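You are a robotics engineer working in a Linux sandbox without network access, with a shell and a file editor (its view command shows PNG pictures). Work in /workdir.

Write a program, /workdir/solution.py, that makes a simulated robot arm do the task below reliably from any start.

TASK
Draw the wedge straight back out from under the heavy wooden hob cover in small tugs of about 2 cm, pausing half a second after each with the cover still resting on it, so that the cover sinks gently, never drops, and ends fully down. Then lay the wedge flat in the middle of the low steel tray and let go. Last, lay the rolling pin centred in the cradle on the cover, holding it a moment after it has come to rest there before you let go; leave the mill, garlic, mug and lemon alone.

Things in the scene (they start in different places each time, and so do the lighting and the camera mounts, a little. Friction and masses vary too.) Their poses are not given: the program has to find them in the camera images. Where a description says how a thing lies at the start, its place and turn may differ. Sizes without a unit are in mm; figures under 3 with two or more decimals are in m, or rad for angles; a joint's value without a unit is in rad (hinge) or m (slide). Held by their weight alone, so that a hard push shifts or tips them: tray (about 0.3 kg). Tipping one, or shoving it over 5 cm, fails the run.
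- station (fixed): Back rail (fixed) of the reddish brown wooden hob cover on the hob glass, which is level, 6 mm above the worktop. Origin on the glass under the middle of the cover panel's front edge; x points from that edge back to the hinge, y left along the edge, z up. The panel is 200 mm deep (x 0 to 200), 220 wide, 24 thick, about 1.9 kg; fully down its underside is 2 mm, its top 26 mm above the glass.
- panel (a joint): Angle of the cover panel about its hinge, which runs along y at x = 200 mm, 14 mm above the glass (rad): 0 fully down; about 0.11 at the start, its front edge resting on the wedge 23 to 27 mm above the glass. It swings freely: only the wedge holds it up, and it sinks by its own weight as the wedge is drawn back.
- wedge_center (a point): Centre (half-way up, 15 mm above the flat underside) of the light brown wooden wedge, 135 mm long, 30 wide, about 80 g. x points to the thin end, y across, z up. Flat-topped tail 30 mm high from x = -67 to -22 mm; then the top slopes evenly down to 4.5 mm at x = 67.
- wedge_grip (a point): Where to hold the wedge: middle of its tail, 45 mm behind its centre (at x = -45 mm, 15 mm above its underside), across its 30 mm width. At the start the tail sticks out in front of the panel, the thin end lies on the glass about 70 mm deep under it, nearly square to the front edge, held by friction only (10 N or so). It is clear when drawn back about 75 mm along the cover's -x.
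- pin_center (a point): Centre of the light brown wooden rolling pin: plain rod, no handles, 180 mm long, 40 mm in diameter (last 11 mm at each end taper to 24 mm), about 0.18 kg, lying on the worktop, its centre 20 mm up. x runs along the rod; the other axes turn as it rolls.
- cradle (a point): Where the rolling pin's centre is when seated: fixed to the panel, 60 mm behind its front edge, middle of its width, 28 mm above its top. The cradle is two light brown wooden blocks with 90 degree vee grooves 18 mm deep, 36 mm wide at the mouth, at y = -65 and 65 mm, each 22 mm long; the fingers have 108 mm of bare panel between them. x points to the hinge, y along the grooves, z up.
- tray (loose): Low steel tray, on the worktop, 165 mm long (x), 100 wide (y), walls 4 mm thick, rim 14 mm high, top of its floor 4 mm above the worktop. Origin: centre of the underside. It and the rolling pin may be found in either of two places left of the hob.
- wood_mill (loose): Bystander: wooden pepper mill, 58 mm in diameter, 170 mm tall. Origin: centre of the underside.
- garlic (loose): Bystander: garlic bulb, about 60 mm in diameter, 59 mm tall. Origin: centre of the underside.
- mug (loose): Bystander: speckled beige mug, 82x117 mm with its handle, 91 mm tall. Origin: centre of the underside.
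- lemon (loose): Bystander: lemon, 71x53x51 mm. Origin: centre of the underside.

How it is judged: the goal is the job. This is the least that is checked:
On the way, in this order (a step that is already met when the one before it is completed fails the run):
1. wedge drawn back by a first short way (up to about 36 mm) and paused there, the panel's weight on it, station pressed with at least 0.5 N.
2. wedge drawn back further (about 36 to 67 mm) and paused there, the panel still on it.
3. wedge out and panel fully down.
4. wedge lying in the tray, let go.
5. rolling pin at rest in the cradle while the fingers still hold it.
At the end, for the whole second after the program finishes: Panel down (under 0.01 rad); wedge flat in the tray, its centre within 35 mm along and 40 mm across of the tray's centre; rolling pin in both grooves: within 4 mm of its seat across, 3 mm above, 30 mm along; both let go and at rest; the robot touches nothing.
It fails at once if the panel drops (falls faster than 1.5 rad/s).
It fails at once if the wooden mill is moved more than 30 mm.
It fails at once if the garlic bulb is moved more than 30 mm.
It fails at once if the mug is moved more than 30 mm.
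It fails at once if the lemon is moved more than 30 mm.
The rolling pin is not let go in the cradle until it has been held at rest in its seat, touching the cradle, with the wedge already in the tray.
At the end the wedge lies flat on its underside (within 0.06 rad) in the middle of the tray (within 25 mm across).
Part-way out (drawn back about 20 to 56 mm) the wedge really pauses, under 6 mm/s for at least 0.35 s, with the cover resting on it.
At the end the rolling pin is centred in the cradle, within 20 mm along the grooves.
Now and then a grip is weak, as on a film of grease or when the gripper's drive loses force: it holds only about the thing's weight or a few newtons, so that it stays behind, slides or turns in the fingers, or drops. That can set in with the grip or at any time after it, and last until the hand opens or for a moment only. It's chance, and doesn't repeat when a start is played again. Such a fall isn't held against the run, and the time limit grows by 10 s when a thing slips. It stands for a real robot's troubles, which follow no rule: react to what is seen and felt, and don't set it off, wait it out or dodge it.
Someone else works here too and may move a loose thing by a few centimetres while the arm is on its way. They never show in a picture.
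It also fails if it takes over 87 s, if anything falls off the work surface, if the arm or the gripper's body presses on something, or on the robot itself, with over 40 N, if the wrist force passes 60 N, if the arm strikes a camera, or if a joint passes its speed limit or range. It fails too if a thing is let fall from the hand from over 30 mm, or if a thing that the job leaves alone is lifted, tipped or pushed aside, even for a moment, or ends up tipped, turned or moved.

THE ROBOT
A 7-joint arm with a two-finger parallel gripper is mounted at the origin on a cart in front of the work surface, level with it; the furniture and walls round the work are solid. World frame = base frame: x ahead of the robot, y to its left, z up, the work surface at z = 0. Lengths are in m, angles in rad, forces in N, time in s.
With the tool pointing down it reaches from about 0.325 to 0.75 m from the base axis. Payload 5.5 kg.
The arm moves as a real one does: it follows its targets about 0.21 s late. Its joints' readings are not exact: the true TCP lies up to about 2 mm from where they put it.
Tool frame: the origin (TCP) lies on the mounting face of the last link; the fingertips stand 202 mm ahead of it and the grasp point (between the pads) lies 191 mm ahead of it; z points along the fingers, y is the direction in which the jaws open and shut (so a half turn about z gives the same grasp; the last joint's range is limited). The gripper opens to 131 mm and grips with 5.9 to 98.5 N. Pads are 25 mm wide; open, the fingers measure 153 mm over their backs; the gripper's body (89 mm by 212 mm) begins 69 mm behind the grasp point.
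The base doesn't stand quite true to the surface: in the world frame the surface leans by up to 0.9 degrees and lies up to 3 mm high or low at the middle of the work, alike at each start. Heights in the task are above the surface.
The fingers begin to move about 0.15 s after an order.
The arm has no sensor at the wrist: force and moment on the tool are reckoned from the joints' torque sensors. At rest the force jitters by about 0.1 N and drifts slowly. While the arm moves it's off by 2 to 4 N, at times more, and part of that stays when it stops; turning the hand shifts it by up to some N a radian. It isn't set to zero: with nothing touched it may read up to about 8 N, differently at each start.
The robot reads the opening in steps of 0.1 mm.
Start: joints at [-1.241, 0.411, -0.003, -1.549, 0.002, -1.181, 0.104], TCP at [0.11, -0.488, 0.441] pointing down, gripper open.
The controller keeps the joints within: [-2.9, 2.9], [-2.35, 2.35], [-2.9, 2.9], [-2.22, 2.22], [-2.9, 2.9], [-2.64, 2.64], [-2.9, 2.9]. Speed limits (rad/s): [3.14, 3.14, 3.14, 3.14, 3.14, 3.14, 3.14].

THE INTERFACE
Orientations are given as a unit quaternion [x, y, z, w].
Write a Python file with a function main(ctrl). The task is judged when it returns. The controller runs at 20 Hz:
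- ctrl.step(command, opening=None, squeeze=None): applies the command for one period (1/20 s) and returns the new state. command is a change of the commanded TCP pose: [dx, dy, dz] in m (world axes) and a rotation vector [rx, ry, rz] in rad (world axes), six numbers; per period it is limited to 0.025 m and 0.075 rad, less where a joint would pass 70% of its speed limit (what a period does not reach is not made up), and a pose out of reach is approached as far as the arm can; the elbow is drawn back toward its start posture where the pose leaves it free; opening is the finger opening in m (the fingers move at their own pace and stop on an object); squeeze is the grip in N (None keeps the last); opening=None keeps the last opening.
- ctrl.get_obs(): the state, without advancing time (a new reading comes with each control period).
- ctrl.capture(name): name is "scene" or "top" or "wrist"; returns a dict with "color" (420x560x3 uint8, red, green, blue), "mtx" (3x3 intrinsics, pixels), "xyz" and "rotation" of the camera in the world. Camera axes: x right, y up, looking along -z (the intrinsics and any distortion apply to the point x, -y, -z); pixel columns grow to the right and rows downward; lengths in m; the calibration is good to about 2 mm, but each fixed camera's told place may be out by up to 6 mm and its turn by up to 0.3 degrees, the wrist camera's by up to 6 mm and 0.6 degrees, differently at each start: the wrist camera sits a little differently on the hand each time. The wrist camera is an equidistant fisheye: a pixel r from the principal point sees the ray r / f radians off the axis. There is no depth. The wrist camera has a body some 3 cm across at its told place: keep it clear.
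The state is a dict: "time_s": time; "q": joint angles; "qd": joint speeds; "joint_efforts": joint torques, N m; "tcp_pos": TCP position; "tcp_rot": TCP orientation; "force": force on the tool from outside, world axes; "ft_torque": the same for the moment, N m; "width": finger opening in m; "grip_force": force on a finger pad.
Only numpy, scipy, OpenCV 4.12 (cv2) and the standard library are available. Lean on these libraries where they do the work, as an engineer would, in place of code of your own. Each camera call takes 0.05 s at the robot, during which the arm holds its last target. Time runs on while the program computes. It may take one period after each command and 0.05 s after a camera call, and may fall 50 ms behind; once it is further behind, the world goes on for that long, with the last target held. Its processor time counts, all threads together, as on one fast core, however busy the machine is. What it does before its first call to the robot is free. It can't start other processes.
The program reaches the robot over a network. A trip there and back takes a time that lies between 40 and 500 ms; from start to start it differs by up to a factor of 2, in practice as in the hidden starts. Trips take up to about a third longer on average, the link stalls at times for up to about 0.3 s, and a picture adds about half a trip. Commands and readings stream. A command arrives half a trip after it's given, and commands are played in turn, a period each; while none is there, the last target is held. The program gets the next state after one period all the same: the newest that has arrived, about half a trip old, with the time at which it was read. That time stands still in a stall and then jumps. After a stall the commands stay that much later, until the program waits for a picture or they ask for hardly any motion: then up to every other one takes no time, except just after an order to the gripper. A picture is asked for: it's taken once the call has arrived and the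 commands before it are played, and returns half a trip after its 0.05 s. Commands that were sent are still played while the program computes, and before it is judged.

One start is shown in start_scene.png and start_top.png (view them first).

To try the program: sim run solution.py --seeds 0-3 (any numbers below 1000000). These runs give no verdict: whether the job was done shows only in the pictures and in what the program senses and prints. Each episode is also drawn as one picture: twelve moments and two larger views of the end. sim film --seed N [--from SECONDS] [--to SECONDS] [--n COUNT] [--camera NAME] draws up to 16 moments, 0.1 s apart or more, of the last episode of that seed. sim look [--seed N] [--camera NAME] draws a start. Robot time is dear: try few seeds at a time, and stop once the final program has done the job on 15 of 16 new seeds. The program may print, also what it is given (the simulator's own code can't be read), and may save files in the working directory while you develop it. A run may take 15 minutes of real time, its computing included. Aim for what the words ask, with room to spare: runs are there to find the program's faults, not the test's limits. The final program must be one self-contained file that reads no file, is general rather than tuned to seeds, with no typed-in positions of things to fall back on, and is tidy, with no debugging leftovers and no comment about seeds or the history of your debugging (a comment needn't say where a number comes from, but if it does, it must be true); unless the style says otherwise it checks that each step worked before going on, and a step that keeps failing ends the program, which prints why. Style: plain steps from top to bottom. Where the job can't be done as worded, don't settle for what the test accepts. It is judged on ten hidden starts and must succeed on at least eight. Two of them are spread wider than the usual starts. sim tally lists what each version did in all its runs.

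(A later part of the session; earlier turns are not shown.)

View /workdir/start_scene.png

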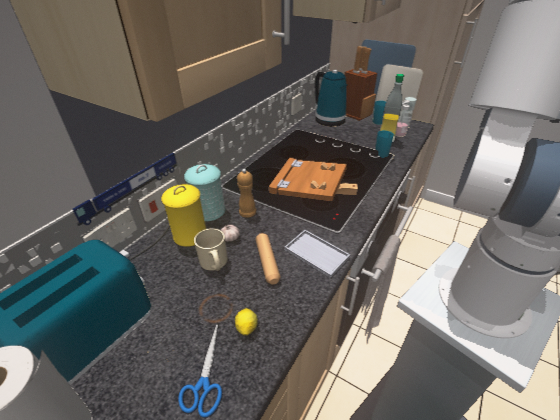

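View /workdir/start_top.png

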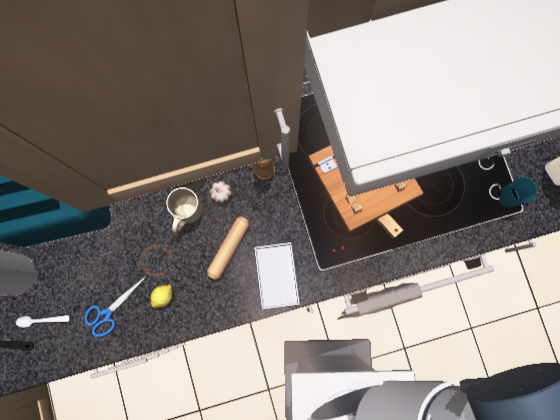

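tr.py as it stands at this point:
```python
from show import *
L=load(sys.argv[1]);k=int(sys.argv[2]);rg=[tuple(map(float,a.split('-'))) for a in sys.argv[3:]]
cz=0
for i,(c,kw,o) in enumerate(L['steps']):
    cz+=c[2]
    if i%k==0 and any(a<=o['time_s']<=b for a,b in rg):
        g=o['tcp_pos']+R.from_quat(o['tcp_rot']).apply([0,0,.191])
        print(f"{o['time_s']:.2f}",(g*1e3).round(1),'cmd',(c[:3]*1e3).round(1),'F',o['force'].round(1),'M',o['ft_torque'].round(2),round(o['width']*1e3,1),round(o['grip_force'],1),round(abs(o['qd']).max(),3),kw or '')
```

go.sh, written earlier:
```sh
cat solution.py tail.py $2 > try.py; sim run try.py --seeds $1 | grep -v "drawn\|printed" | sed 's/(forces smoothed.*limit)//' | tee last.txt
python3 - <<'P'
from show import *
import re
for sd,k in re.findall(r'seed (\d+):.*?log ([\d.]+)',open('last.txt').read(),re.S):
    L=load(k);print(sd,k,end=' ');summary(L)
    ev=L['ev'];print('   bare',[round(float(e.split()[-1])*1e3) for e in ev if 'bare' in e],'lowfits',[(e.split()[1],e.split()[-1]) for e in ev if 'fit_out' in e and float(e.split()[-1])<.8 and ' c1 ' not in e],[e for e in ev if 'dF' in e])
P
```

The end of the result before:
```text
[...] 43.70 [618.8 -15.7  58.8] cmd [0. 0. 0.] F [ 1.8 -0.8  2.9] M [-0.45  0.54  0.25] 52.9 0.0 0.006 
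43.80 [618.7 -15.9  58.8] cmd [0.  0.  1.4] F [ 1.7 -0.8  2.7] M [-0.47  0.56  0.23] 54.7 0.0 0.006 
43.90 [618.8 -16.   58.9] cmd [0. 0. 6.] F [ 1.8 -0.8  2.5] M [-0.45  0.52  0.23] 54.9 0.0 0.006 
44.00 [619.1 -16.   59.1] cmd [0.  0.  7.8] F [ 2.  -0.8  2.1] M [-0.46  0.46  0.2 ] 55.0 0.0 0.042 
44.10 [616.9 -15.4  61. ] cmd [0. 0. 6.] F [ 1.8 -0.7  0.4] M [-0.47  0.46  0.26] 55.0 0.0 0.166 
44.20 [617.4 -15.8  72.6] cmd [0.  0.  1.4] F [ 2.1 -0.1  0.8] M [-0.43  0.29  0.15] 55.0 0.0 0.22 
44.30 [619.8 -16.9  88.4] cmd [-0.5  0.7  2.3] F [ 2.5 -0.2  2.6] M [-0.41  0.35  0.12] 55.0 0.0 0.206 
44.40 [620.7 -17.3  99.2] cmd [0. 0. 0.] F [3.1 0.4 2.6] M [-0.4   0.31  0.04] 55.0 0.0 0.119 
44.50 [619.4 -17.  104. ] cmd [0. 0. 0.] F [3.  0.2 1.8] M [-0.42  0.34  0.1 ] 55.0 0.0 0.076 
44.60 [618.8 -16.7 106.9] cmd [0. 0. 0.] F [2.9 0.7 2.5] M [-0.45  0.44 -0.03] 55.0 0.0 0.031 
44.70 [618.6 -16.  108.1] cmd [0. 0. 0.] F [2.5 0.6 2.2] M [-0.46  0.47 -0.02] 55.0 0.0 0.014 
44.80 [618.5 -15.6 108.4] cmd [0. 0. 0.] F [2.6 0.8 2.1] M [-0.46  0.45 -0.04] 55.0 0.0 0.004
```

```bash
cd /workdir && sim run solution.py --seeds 308-315 | sed 's/(forces smoothed.*limit)//'; ls -la pics/ | grep -E "_3(0|1)[0-9]"; sim tally | tail -30
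```

```text
seed 308: ran (49.1 s, 1.22 s of it while the program computed)
  peaks : {'wrist_N': 13.48, 'joint_speed': 0.49}; upsets: ['tray was moved 21 mm at 20.7 s']
  printed:
    Done: cover down, wedge in the tray, rolling pin in the cradle.
seed 309: ran (49.28 s, 1.13 s of it while the program computed)
  peaks : {'wrist_N': 18.61, 'joint_speed': 0.4}
  printed:
    Done: cover down, wedge in the tray, rolling pin in the cradle.
seed 310: ran (49.08 s, 1.21 s of it while the program computed)
  peaks : {'wrist_N': 15.75, 'joint_speed': 0.45}
  printed:
    Done: cover down, wedge in the tray, rolling pin in the cradle.
seed 311: ran (49.43 s, 1.03 s of it while the program computed)
  peaks : {'wrist_N': 18.02, 'joint_speed': 0.57}
  printed:
    Done: cover down, wedge in the tray, rolling pin in the cradle.
seed 312: ran (50.59 s, 1.13 s of it while the program computed)
  peaks : {'wrist_N': 20.72, 'joint_speed': 0.49}; upsets: ['tray was moved 31 mm at 20.9 s']
  printed:
    Done: cover down, wedge in the tray, rolling pin in the cradle.
seed 313: ran (56.93 s, 1.02 s of it while the program computed)
  peaks : {'wrist_N': 20.36, 'joint_speed': 0.51}; upsets: ['tray was moved 16 mm at 26.9 s']
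  printed:
    The wedge slipped in the fingers; gripping it again.
    The wedge slipped in the fingers; gripping it again.
    Done: cover down, wedge in the tray, rolling pin in the cradle.
seed 314: ran (46.56 s, 0.97 s of it while the program computed)
  peaks : {'wrist_N': 27.87, 'joint_speed': 0.46}; upsets: ['tray was moved 18 mm at 18.3 s']
  printed:
    Done: cover down, wedge in the tray, rolling pin in the cradle.
seed 315: ran (48.52 s, 1.04 s of it while the program computed)
  peaks : {'wrist_N': 24.43, 'joint_speed': 0.41}
  printed:
    Done: cover down, wedge in the tray, rolling pin in the cradle.
seed 308 drawn, picture: /workdir/pics/film_114_308.png
seed 309 drawn, picture: /workdir/pics/film_114_309.png
seed 310 drawn, picture: /workdir/pics/film_114_310.png
seed 311 drawn, picture: /workdir/pics/film_114_311.png
seed 312 drawn, picture: /workdir/pics/film_114_312.png
seed 313 drawn, picture: /workdir/pics/film_114_313.png
seed 314 drawn, picture: /workdir/pics/film_114_314.png
seed 315 drawn, picture: /workdir/pics/film_114_315.png
8 run
-rw-r--r-- 1 agent agent  932075 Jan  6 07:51 film_105_300.png
-rw-r--r-- 1 agent agent  959491 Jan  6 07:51 film_105_301.png
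-rw-r--r-- 1 agent agent  985398 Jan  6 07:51 film_105_302.png
-rw-r--r-- 1 agent agent  948224 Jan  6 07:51 film_105_303.png
-rw-r--r-- 1 agent agent  914997 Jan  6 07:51 film_105_304.png
-rw-r--r-- 1 agent agent  995050 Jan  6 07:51 film_105_305.png
-rw-r--r-- 1 agent agent  944833 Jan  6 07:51 film_105_306.png
-rw-r--r-- 1 agent agent  973426 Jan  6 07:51 film_105_307.png
-rw-r--r-- 1 agent agent  971057 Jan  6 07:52 film_106_301.png
-rw-r--r-- 1 agent agent  957040 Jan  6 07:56 film_114_308.png
-rw-r--r-- 1 agent agent  914822 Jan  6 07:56 film_114_309.png
-rw-r--r-- 1 agent agent  960213 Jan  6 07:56 film_114_310.png
-rw-r--r-- 1 agent agent  934994 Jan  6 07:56 film_114_311.png
-rw-r--r-- 1 agent agent  936081 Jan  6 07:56 film_114_312.png
-rw-r--r-- 1 agent agent  969658 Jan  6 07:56 film_114_313.png
-rw-r--r-- 1 agent agent  882711 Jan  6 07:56 film_114_314.png
-rw-r--r-- 1 agent agent  937062 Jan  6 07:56 film_114_315.png
-rw-r--r-- 1 agent agent 1053799 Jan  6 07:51 part_4_301.png
versions 1-5: 60 runs
version 6, try.py: 8 runs, on seeds 7-14; peak wrist force 41 N, highest fall 0 mm, largest shift of a thing to be left alone 2 mm
version 7, try.py: 1 runs, on seeds 15; peak wrist force 20 N, highest fall 0 mm, largest shift of a thing to be left alone 2 mm
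version 8, try.py: 1 runs, on seeds 16; peak wrist force 13 N, highest fall 16 mm, largest shift of a thing to be left alone 2 mm
version 9, try.py: 1 runs, on seeds 17; peak wrist force 12 N, highest fall 46 mm, largest shift of a thing to be left alone 2 mm
version 10, try.py: 1 runs, on seeds 16; peak wrist force 16 N, highest fall 16 mm, largest shift of a thing to be left alone 2 mm
version 11, try.py: 1 runs, on seeds 16; peak wrist force 13 N, highest fall 16 mm, largest shift of a thing to be left alone 2 mm
version 12, try.py: 4 runs, on seeds 116-119; peak wrist force 33 N, highest fall 0 mm, largest shift of a thing to be left alone 2 mm
version 13, solution.py: 16 runs, on seeds 200-215; peak wrist force 31 N, highest fall 0 mm, largest shift of a thing to be left alone 2 mm
version 14, try.py: 2 runs, on seeds 208,211; peak wrist force 21 N, highest fall 0 mm, largest shift of a thing to be left alone 2 mm
version 15, try.py: 2 runs, on seeds 208,211; peak wrist force 25 N, highest fall 0 mm, largest shift of a thing to be left alone 2 mm
version 16, solution.py as it stands: 16 runs, on seeds 300-315; peak wrist force 28 N, highest fall 0 mm, largest shift of a thing to be left alone 2 mm
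version 17, try.py: 1 runs, on seeds 301; peak wrist force 30 N, highest fall 0 mm, largest shift of a thing to be left alone 2 mm
```

```bash
cd /workdir && python3 - <<'P'
import cv2,numpy as np
T=[]
for s in range(300,316):
    im=cv2.imread(f'pics/film_{105 if s<308 else 114}_{s}.png')
    t=np.hstack([im[790:990,210:440],im[850:1050,700:980]])
    cv2.putText(t,str(s),(3,15),0,.5,(0,255,0),2);T.append(t)
for k in (0,1):
    m=np.vstack([np.hstack(T[8*k+2*i:8*k+2*i+2]) for i in range(4)])
    cv2.imwrite(f'end{k}.png',cv2.resize(m,None,fx=1.6,fy=1.6,interpolation=cv2.INTER_CUBIC))
P
```

View /workdir/end0.png

View /workdir/end1.png

```bash
cd /workdir && sim film --seed 313 --from 9 --to 30 --n 16 --camera wrist
```

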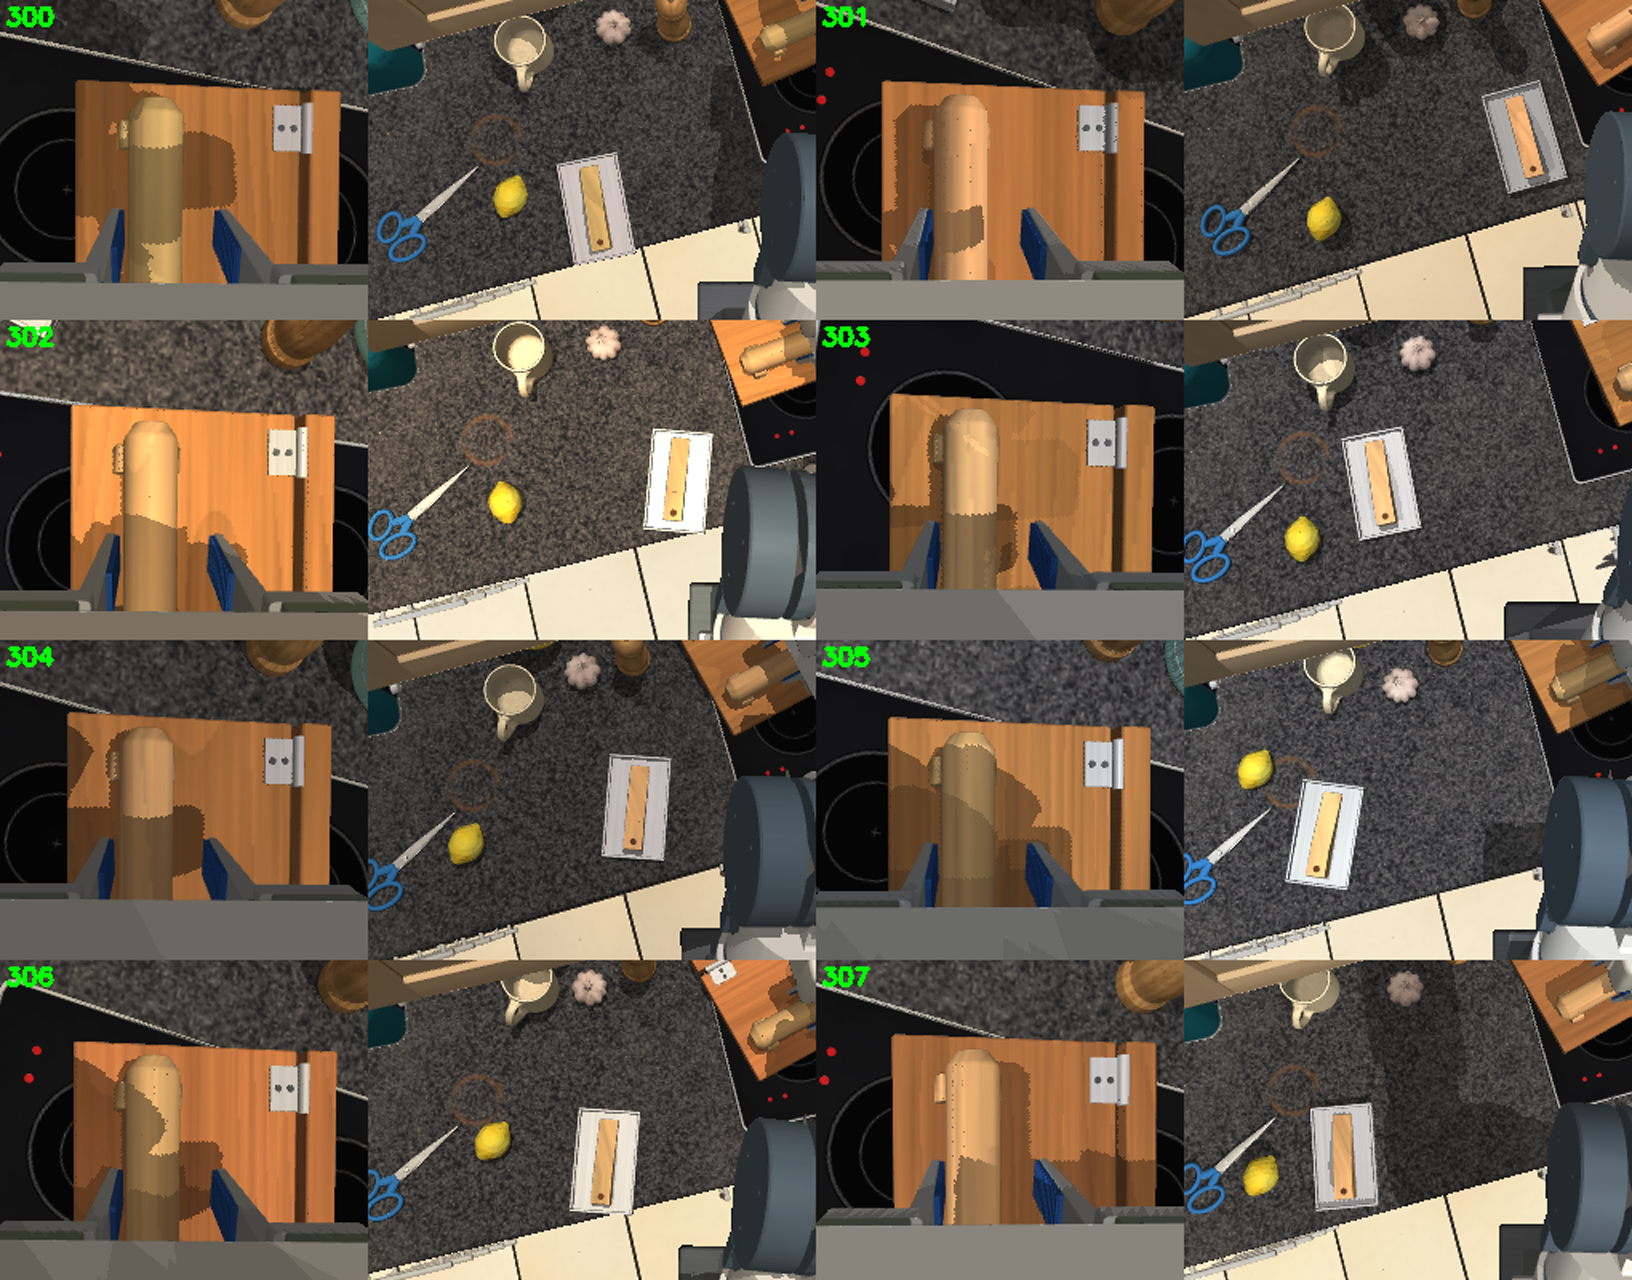

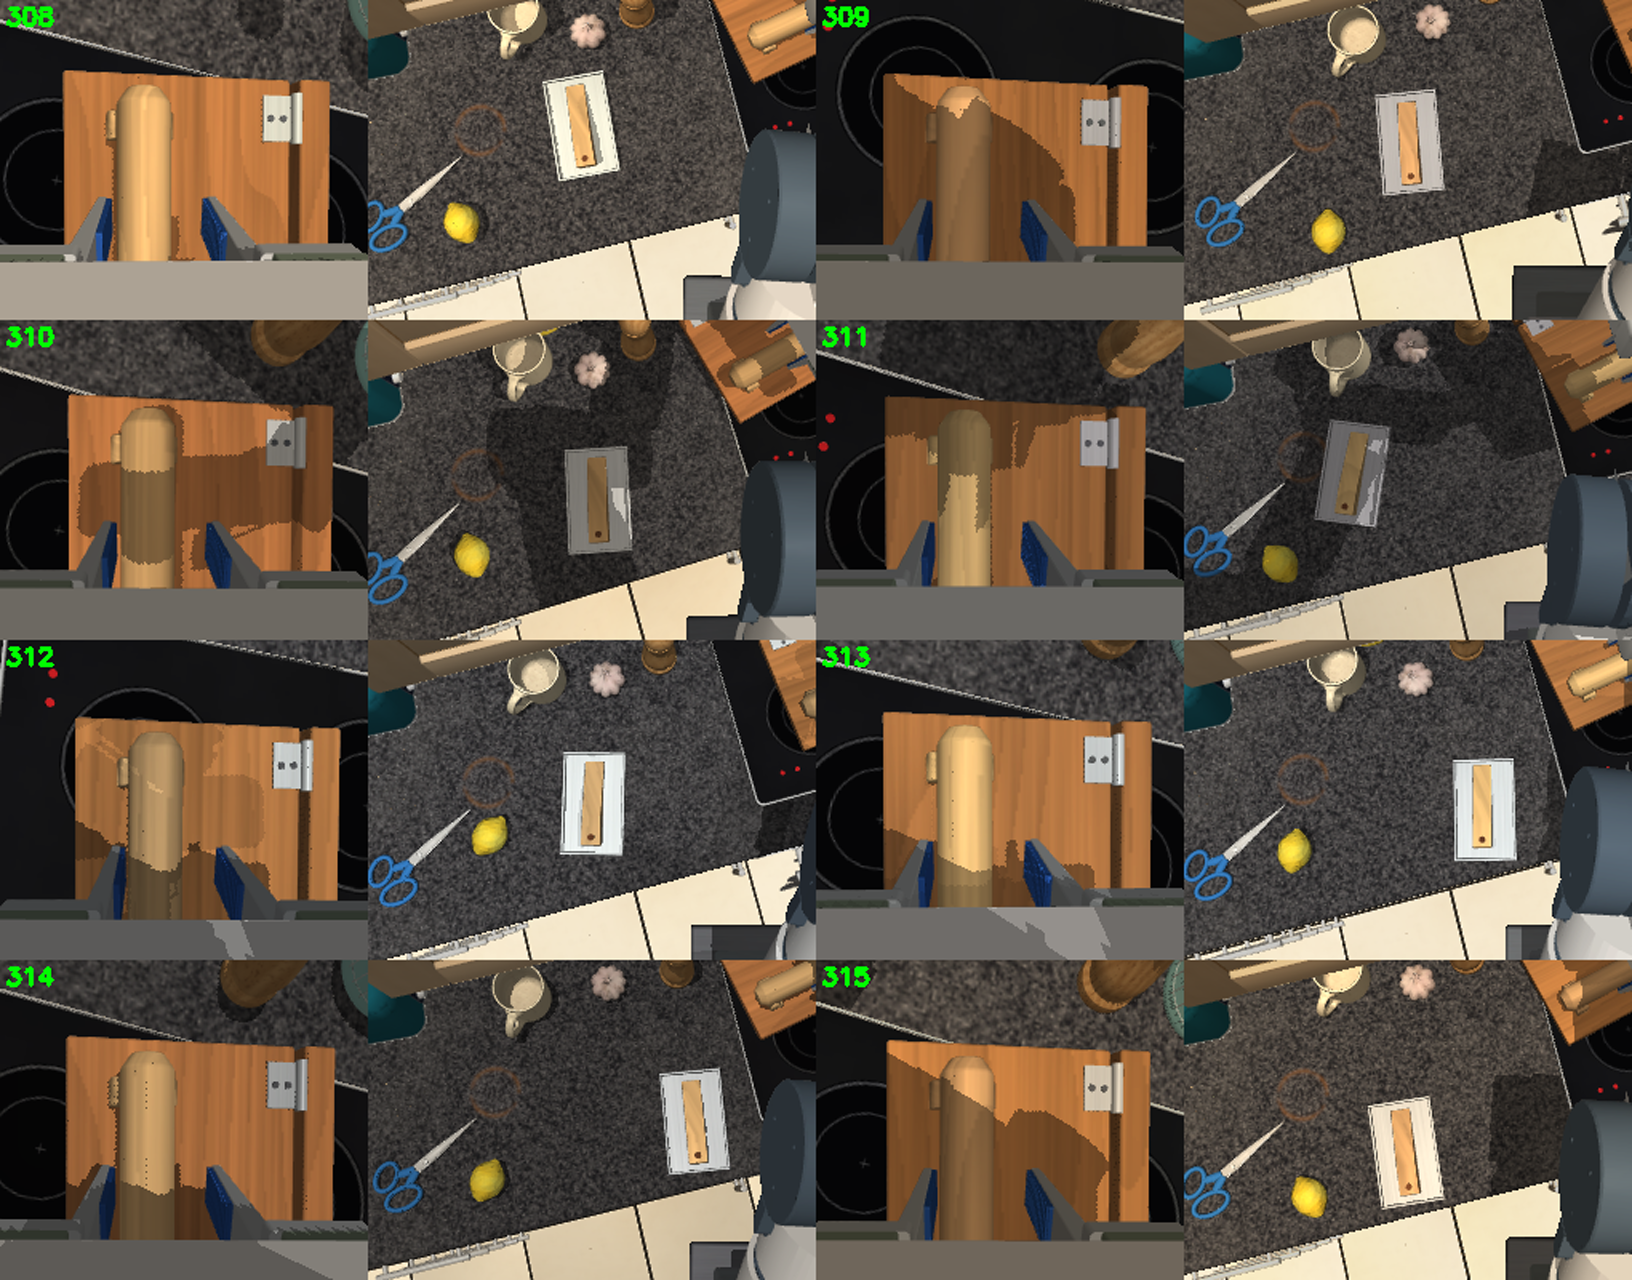

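```text
picture: /workdir/pics/part_5_313.png
```

View /workdir/pics/part_5_313.png

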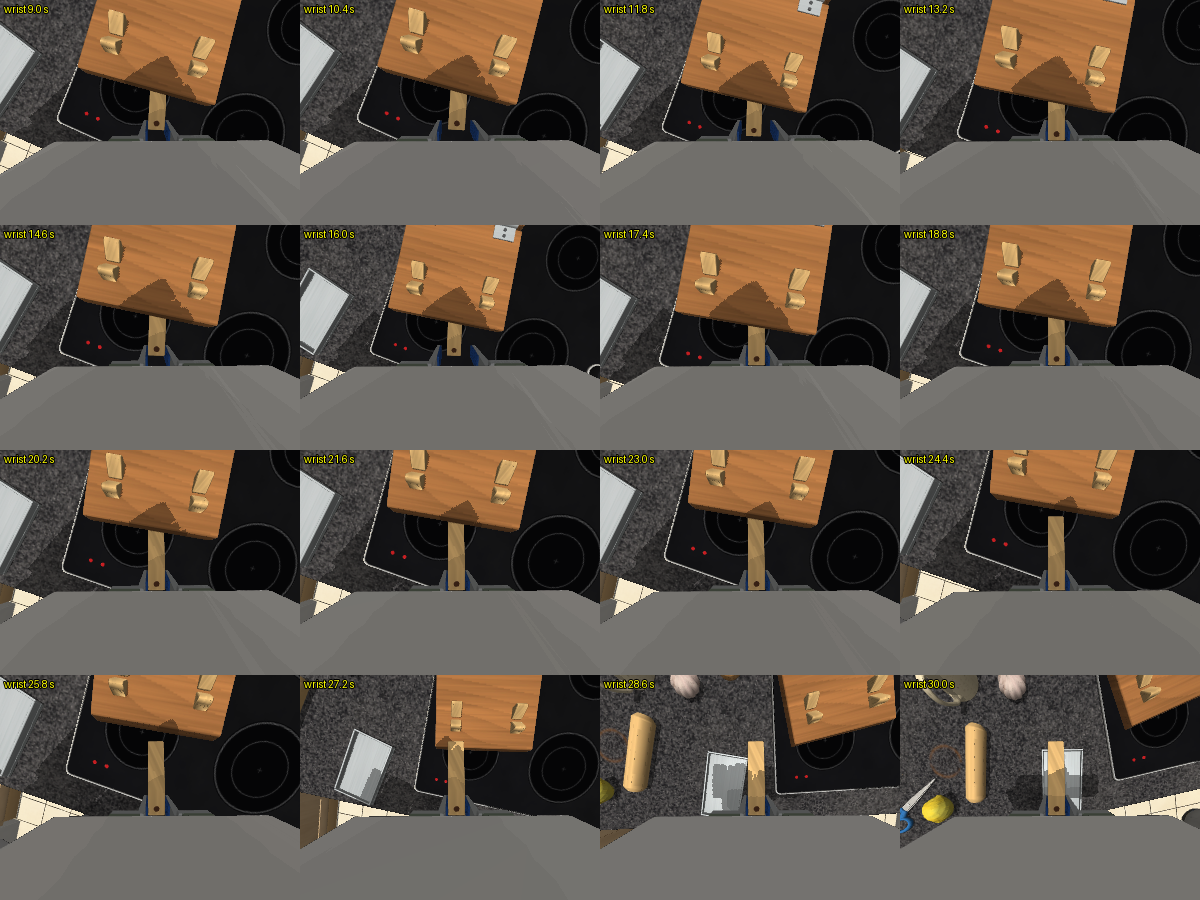

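```bash
cd /workdir && bash go.sh 313 2>&1 | tail -12; python3 tr.py '' 3 6-17 | cut -c1-130
```

```text
seed 313: ran (47.38 s, 1.26 s of it while the program computed)
  peaks : {'wrist_N': 25.8, 'joint_speed': 0.51}; upsets: ['tray was moved 16 mm at 18.2 s']
    45.8 Done: cover down, wedge in the tray, rolling pin in the cradle.
    log 22256.065
1 run
313 22256.065 clear 0.067 at 36.0833 qmin [-1.24  0.23 -0.44 -2.11 -0.16 -1.18 -2.18] qmax [ 1.31  0.92  0.53 -1.31  0.36 -0.28  1.16]
   bare [1, 1, 1, 1, 1, 0, 0, 0, 1, 1, 1, 1, 1] lowfits [('c17', '0.000'), ('c17', '0.654'), ('c20', '0.675'), ('c20', '0.669')] []
6.06 [553.3 -82.1  46.8] cmd [ 0.5  0.5 -2.9] F [ 0.3 -1.5 -4.2] M [ 0.47 -0.64  0.34] 55.0 0.0 0.13 
6.20 [554.8 -80.7  38.2] cmd [ 0.3  0.3 -1.6] F [ 0.7 -1.1 -3.8] M [ 0.39 -0.52  0.29] 55.0 0.0 0.138 
6.35 [556.2 -79.4  30. ] cmd [0. 0. 0.] F [ 0.3 -1.6 -4.3] M [ 0.41 -0.56  0.34] 55.0 0.0 0.103 
6.51 [557.  -78.8  25.5] cmd [0. 0. 0.] F [ 0.3 -1.3 -4. ] M [ 0.4  -0.52  0.34] 55.0 0.0 0.051 
6.65 [557.6 -78.9  24.9] cmd [0. 0. 0.] F [ 0.2 -1.4 -3.5] M [ 0.38 -0.5   0.32] 55.0 0.0 0.051 {'opening': 0.0, 'squeeze': 16.0}
6.80 [558.  -79.   24.8] cmd [0. 0. 0.] F [ 0.1 -1.4 -3.5] M [ 0.36 -0.48  0.3 ] 55.0 0.0 0.049 
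6.96 [558.4 -79.   24.7] cmd [0. 0. 0.] F [ 0.3 -1.5 -3.5] M [ 0.35 -0.14  0.34] 30.0 13.3 0.045 
7.10 [558.2 -79.1  24.7] cmd [0. 0. 0.] F [-1.4 -1.4 -1.2] M [ 0.41 -0.32  0.32] 30.0 16.0 0.044 
7.38 [558.2 -79.1  24.7] cmd [-0.5 -0.2  0. ] F [-0.1 -2.5 -1.7] M [ 0.18 -0.62  0.23] 30.0 16.0 0.018 
7.53 [557.6 -78.9  24.7] cmd [-1.2 -0.6  0. ] F [ 1.  -3.2 -6.6] M [ 0.04 -0.75  0.17] 30.0 16.0 0.024 
7.67 [556.7 -78.8  24.7] cmd [-1.6 -0.8  0. ] F [ 1.  -1.9 -6.7] M [ 0.34 -0.72  0.27] 30.0 16.0 0.053 
7.83 [555.4 -79.7  24.7] cmd [-1.6 -0.8  0. ] F [ 0.6 -0.1 -3.9] M [ 0.73 -0.7   0.36] 30.0 16.0 0.071 
7.97 [551.6 -80.8  24.6] cmd [-1.  -0.5  0. ] F [ 2.6 -1.   3.7] M [ 0.81 -1.68  0.16] 30.0 16.0 0.088 
8.13 [546.2 -82.2  24.6] cmd [-0.2 -0.1  0. ] F [2.7 0.4 3.4] M [ 1.09 -1.64  0.25] 30.0 16.0 0.082 
8.28 [542.4 -83.9  24.6] cmd [0. 0. 0.] F [2.3 0.2 1.9] M [ 1.05 -1.54  0.27] 30.0 16.0 0.052 
8.43 [540.5 -84.9  24.6] cmd [0. 0. 0.] F [1.9 0.8 2.7] M [ 1.22 -1.48  0.32] 30.0 16.0 0.05 
8.57 [539.4 -86.   24.6] cmd [0. 0. 0.] F [1.4 2.  2.8] M [ 1.3  -1.2   0.34] 30.0 16.0 0.032 
8.72 [538.4 -87.3  24.6] cmd [0. 0. 0.] F [1.3 1.2 0.6] M [ 1.14 -1.11  0.37] 30.0 16.0 0.028 
8.88 [537.6 -87.8  24.6] cmd [0. 0. 0.] F [ 1.7  0.  -2.6] M [ 0.81 -1.09  0.24] 30.0 16.0 0.027 
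9.03 [536.9 -88.   24.6] cmd [0. 0. 0.] F [ 0.9 -0.7 -4.7] M [ 0.56 -0.95  0.12] 30.0 16.0 0.026 
9.18 [536.9 -88.   25. ] cmd [0. 0. 0.] F [-0.  -1.5 -8.5] M [ 0.23 -0.37  0.18] 30.0 16.0 0.023 
9.33 [537.  -88.   25.4] cmd [0. 0. 0.] F [ -1.9  -2.  -10.7] M [-0.07  0.22  0.22] 30.0 16.0 0.021 
9.68 [537.2 -88.1  25.9] cmd [-0.2 -0.1 -0. ] F [-6.2 -2.3 -9.3] M [0.01 1.01 0.47] 30.0 16.0 0.017 
9.82 [537.2 -88.1  25.9] cmd [-1.  -0.5 -0. ] F [-6.2 -2.3 -9.1] M [0.01 0.99 0.46] 30.0 16.0 0.014 
9.97 [537.2 -88.1  25.9] cmd [-1.6 -0.8 -0.1] F [ -4.1  -1.1 -10.6] M [0.15 0.67 0.39] 30.0 16.0 0.036 
10.12 [537.1 -88.3  26. ] cmd [-1.6 -0.8 -0.1] F [ -0.1  -1.  -10.3] M [ 0.19 -0.25  0.15] 30.0 16.0 0.052 
10.28 [532.5 -90.1  24.5] cmd [-1.2 -0.6 -0.1] F [2.7 2.  9.2] M [ 1.68 -1.94  0.4 ] 30.0 16.0 0.063 
10.43 [527.6 -93.3  24.5] cmd [-0.5 -0.2 -0. ] F [2.6 0.7 3.2] M [ 1.27 -1.76  0.24] 30.0 16.0 0.071 
10.57 [524.5 -95.1  24.4] cmd [0. 0. 0.] F [3.  0.8 3.7] M [ 1.33 -1.86  0.3 ] 30.0 16.0 0.049 
10.72 [523.1 -95.8  24.4] cmd [0. 0. 0.] F [3.1 1.4 3.8] M [ 1.38 -1.95  0.22] 30.0 16.0 0.027 
10.88 [522.5 -96.3  24.4] cmd [0. 0. 0.] F [2.  2.1 3.6] M [ 1.57 -1.83  0.25] 30.0 16.0 0.019 
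11.02 [521.9 -96.9  24.4] cmd [0. 0. 0.] F [1.6 2.1 2.8] M [ 1.62 -1.73  0.31] 30.0 16.0 0.017 
11.17 [521.3 -97.6  24.4] cmd [0. 0. 0.] F [1.8 2.  1.6] M [ 1.53 -1.56  0.37] 30.0 16.0 0.015 
11.32 [520.8 -98.3  24.4] cmd [0. 0. 0.] F [1.5 1.4 0.4] M [ 1.42 -1.46  0.41] 30.0 16.0 0.014 
11.47 [520.4 -98.5  24.5] cmd [0. 0. 0.] F [ 2.1  0.3 -2.4] M [ 1.04 -1.45  0.25] 30.0 16.0 0.017 
11.62 [519.3 -98.3  24.5] cmd [0. 0. 0.] F [ 1.6 -2.2 -3.5] M [ 0.42 -1.34  0.02] 30.0 16.0 0.013 
11.77 [518.5 -97.9  24.5] cmd [0. 0. 0.] F [ 1.  -3.7 -3.4] M [ 0.17 -1.27 -0.04] 30.0 16.0 0.012 
11.92 [518.3 -97.7  24.7] cmd [0. 0. 0.] F [-0.2 -4.8 -5.3] M [-0.24 -0.82 -0.12] 30.0 16.0 0.011 
12.07 [518.4 -97.6  24.9] cmd [0. 0. 0.] F [-1.4 -6.  -7.1] M [-0.63 -0.4  -0.15] 30.0 16.0 0.011 
12.34 [518.3 -97.3  25.1] cmd [-0.2 -0.1 -0. ] F [-1.9 -6.  -8.6] M [-0.69 -0.1  -0.07] 30.0 16.0 0.009 
12.50 [518.3 -97.3  25.2] cmd [-1.  -0.5 -0. ] F [-1.7 -5.9 -9.2] M [-0.72 -0.12 -0.09] 30.0 16.0 0.01 
12.64 [518.2 -97.3  25. ] cmd [-1.6 -0.8 -0.1] F [-1.3 -5.8 -8.3] M [-0.57 -0.34 -0.1 ] 30.0 16.0 0.037 
12.80 [517.4 -96.6  24.6] cmd [-1.6 -0.8 -0.1] F [ 1.2 -2.5 -6.2] M [ 0.17 -0.99 -0.03] 30.0 16.0 0.081 
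12.95 [515.4 -97.7  24.3] cmd [-1.2 -0.6 -0. ] F [ 4.4  3.4 20.4] M [ 2.25 -2.63  0.4 ] 30.0 16.0 0.071 
13.09 [ 511.3 -100.5   24.2] cmd [-0.5 -0.2 -0. ] F [ 4.6  2.3 20.4] M [ 2.   -2.71  0.3 ] 30.0 16.0 0.067 
13.25 [ 507.8 -102.5   24.2] cmd [0. 0. 0.] F [ 4.7  2.1 20.8] M [ 1.97 -2.8   0.23] 30.0 16.0 0.042 
13.40 [ 506.5 -103.2   24.2] cmd [0. 0. 0.] F [ 5.1  2.2 21. ] M [ 1.96 -2.85  0.21] 30.0 16.0 0.018 
13.55 [ 506.1 -103.4   24.2] cmd [0. 0. 0.] F [ 5.   2.7 20.8] M [ 2.03 -2.77  0.3 ] 30.0 16.0 0.014 
13.70 [ 505.8 -103.7   24.2] cmd [0. 0. 0.] F [ 4.7  3.2 20.7] M [ 2.14 -2.66  0.36] 30.0 16.0 0.011 
13.84 [ 505.4 -103.9   24.2] cmd [0. 0. 0.] F [ 4.4  3.4 20.4] M [ 2.17 -2.57  0.39] 30.0 16.0 0.01 
14.11 [ 505.  -104.4   24.2] cmd [-0.1 -0.1  0. ] F [ 3.9  3.9 19.6] M [ 2.18 -2.44  0.36] 30.0 16.0 0.004 
14.27 [ 504.7 -104.7   24.2] cmd [-0.3 -0.1  0. ] F [ 3.6  4.  18.9] M [ 2.19 -2.38  0.36] 30.0 16.0 0.008 
14.41 [ 504.2 -105.3   24.2] cmd [-0.4 -0.2  0.1] F [ 3.1  4.2 18. ] M [ 2.22 -2.3   0.33] 30.0 16.0 0.012 
14.56 [ 503.6 -106.2   24.2] cmd [-0.6 -0.2  0.1] F [ 2.8  4.3 16.6] M [ 2.21 -2.21  0.32] 30.0 16.0 0.014 
14.71 [ 502.2 -107.6   24.1] cmd [-0.6 -0.3  0.1] F [ 3.6  3.7 19. ] M [ 2.09 -2.42  0.22] 30.0 16.0 0.019 
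14.87 [ 500.4 -109.    24. ] cmd [-0.7 -0.3  0.1] F [ 4.   2.4 16.2] M [ 1.72 -2.48  0.1 ] 30.0 16.0 0.02 
15.01 [ 497.9 -110.2   23.9] cmd [-0.7 -0.3  0.1] F [ 3.9  2.2 14.5] M [ 1.65 -2.42  0.1 ] 30.0 16.0 0.02 
15.16 [ 495.1 -111.3   23.8] cmd [-0.6 -0.3  0.1] F [ 3.9  1.4 13.1] M [ 1.56 -2.44  0.19] 30.0 16.0 0.02 
15.31 [ 491.6 -112.7   23.6] cmd [-0.5 -0.2  0.1] F [ 1.8 -0.4 12.9] M [ 1.23 -2.05  0.22] 30.0 16.0 0.023 
15.46 [ 489.1 -113.8   23.6] cmd [-0.4 -0.2  0. ] F [ 1.3 -0.4 12.2] M [ 1.33 -2.09  0.21] 30.0 16.0 0.019 
15.62 [ 486.9 -114.6   23.5] cmd [-0.3 -0.1  0. ] F [ 1.4 -0.5 10.1] M [ 1.21 -1.97  0.22] 30.0 16.0 0.017 
15.77 [ 485.2 -115.2   23.5] cmd [-0.1 -0.   0. ] F [ 1.9 -0.6  6.3] M [ 1.08 -1.81  0.15] 30.0 16.0 0.012 
15.91 [ 484.2 -115.6   23.5] cmd [0. 0. 0.] F [ 1.4 -0.1  6.5] M [ 1.11 -1.8   0.1 ] 30.0 16.0 0.012 
16.06 [ 483.6 -115.9   23.5] cmd [0. 0. 0.] F [1.2 0.1 6.9] M [ 1.11 -1.74  0.11] 30.0 16.0 0.006 
16.21 [ 483.4 -116.    23.5] cmd [0. 0. 0.] F [ 1.2 -0.2  6.1] M [ 1.06 -1.72  0.1 ] 30.0 16.0 0.013 
16.37 [ 483.2 -116.1   23.5] cmd [0. 0. 0.] F [ 1.2 -0.6  5.2] M [ 0.95 -1.74  0.09] 30.0 16.0 0.008 
16.75 [ 483.  -116.1   23.5] cmd [0.  0.  0.9] F [ 0.9 -0.6  4.5] M [ 1.01 -1.72  0.06] 29.9 30.0 0.003 
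16.90 [ 482.7 -116.1   23.5] cmd [0.  0.  5.5] F [ 1.1 -1.3  3.3] M [ 0.89 -1.8   0.02] 29.9 30.0 0.026
```

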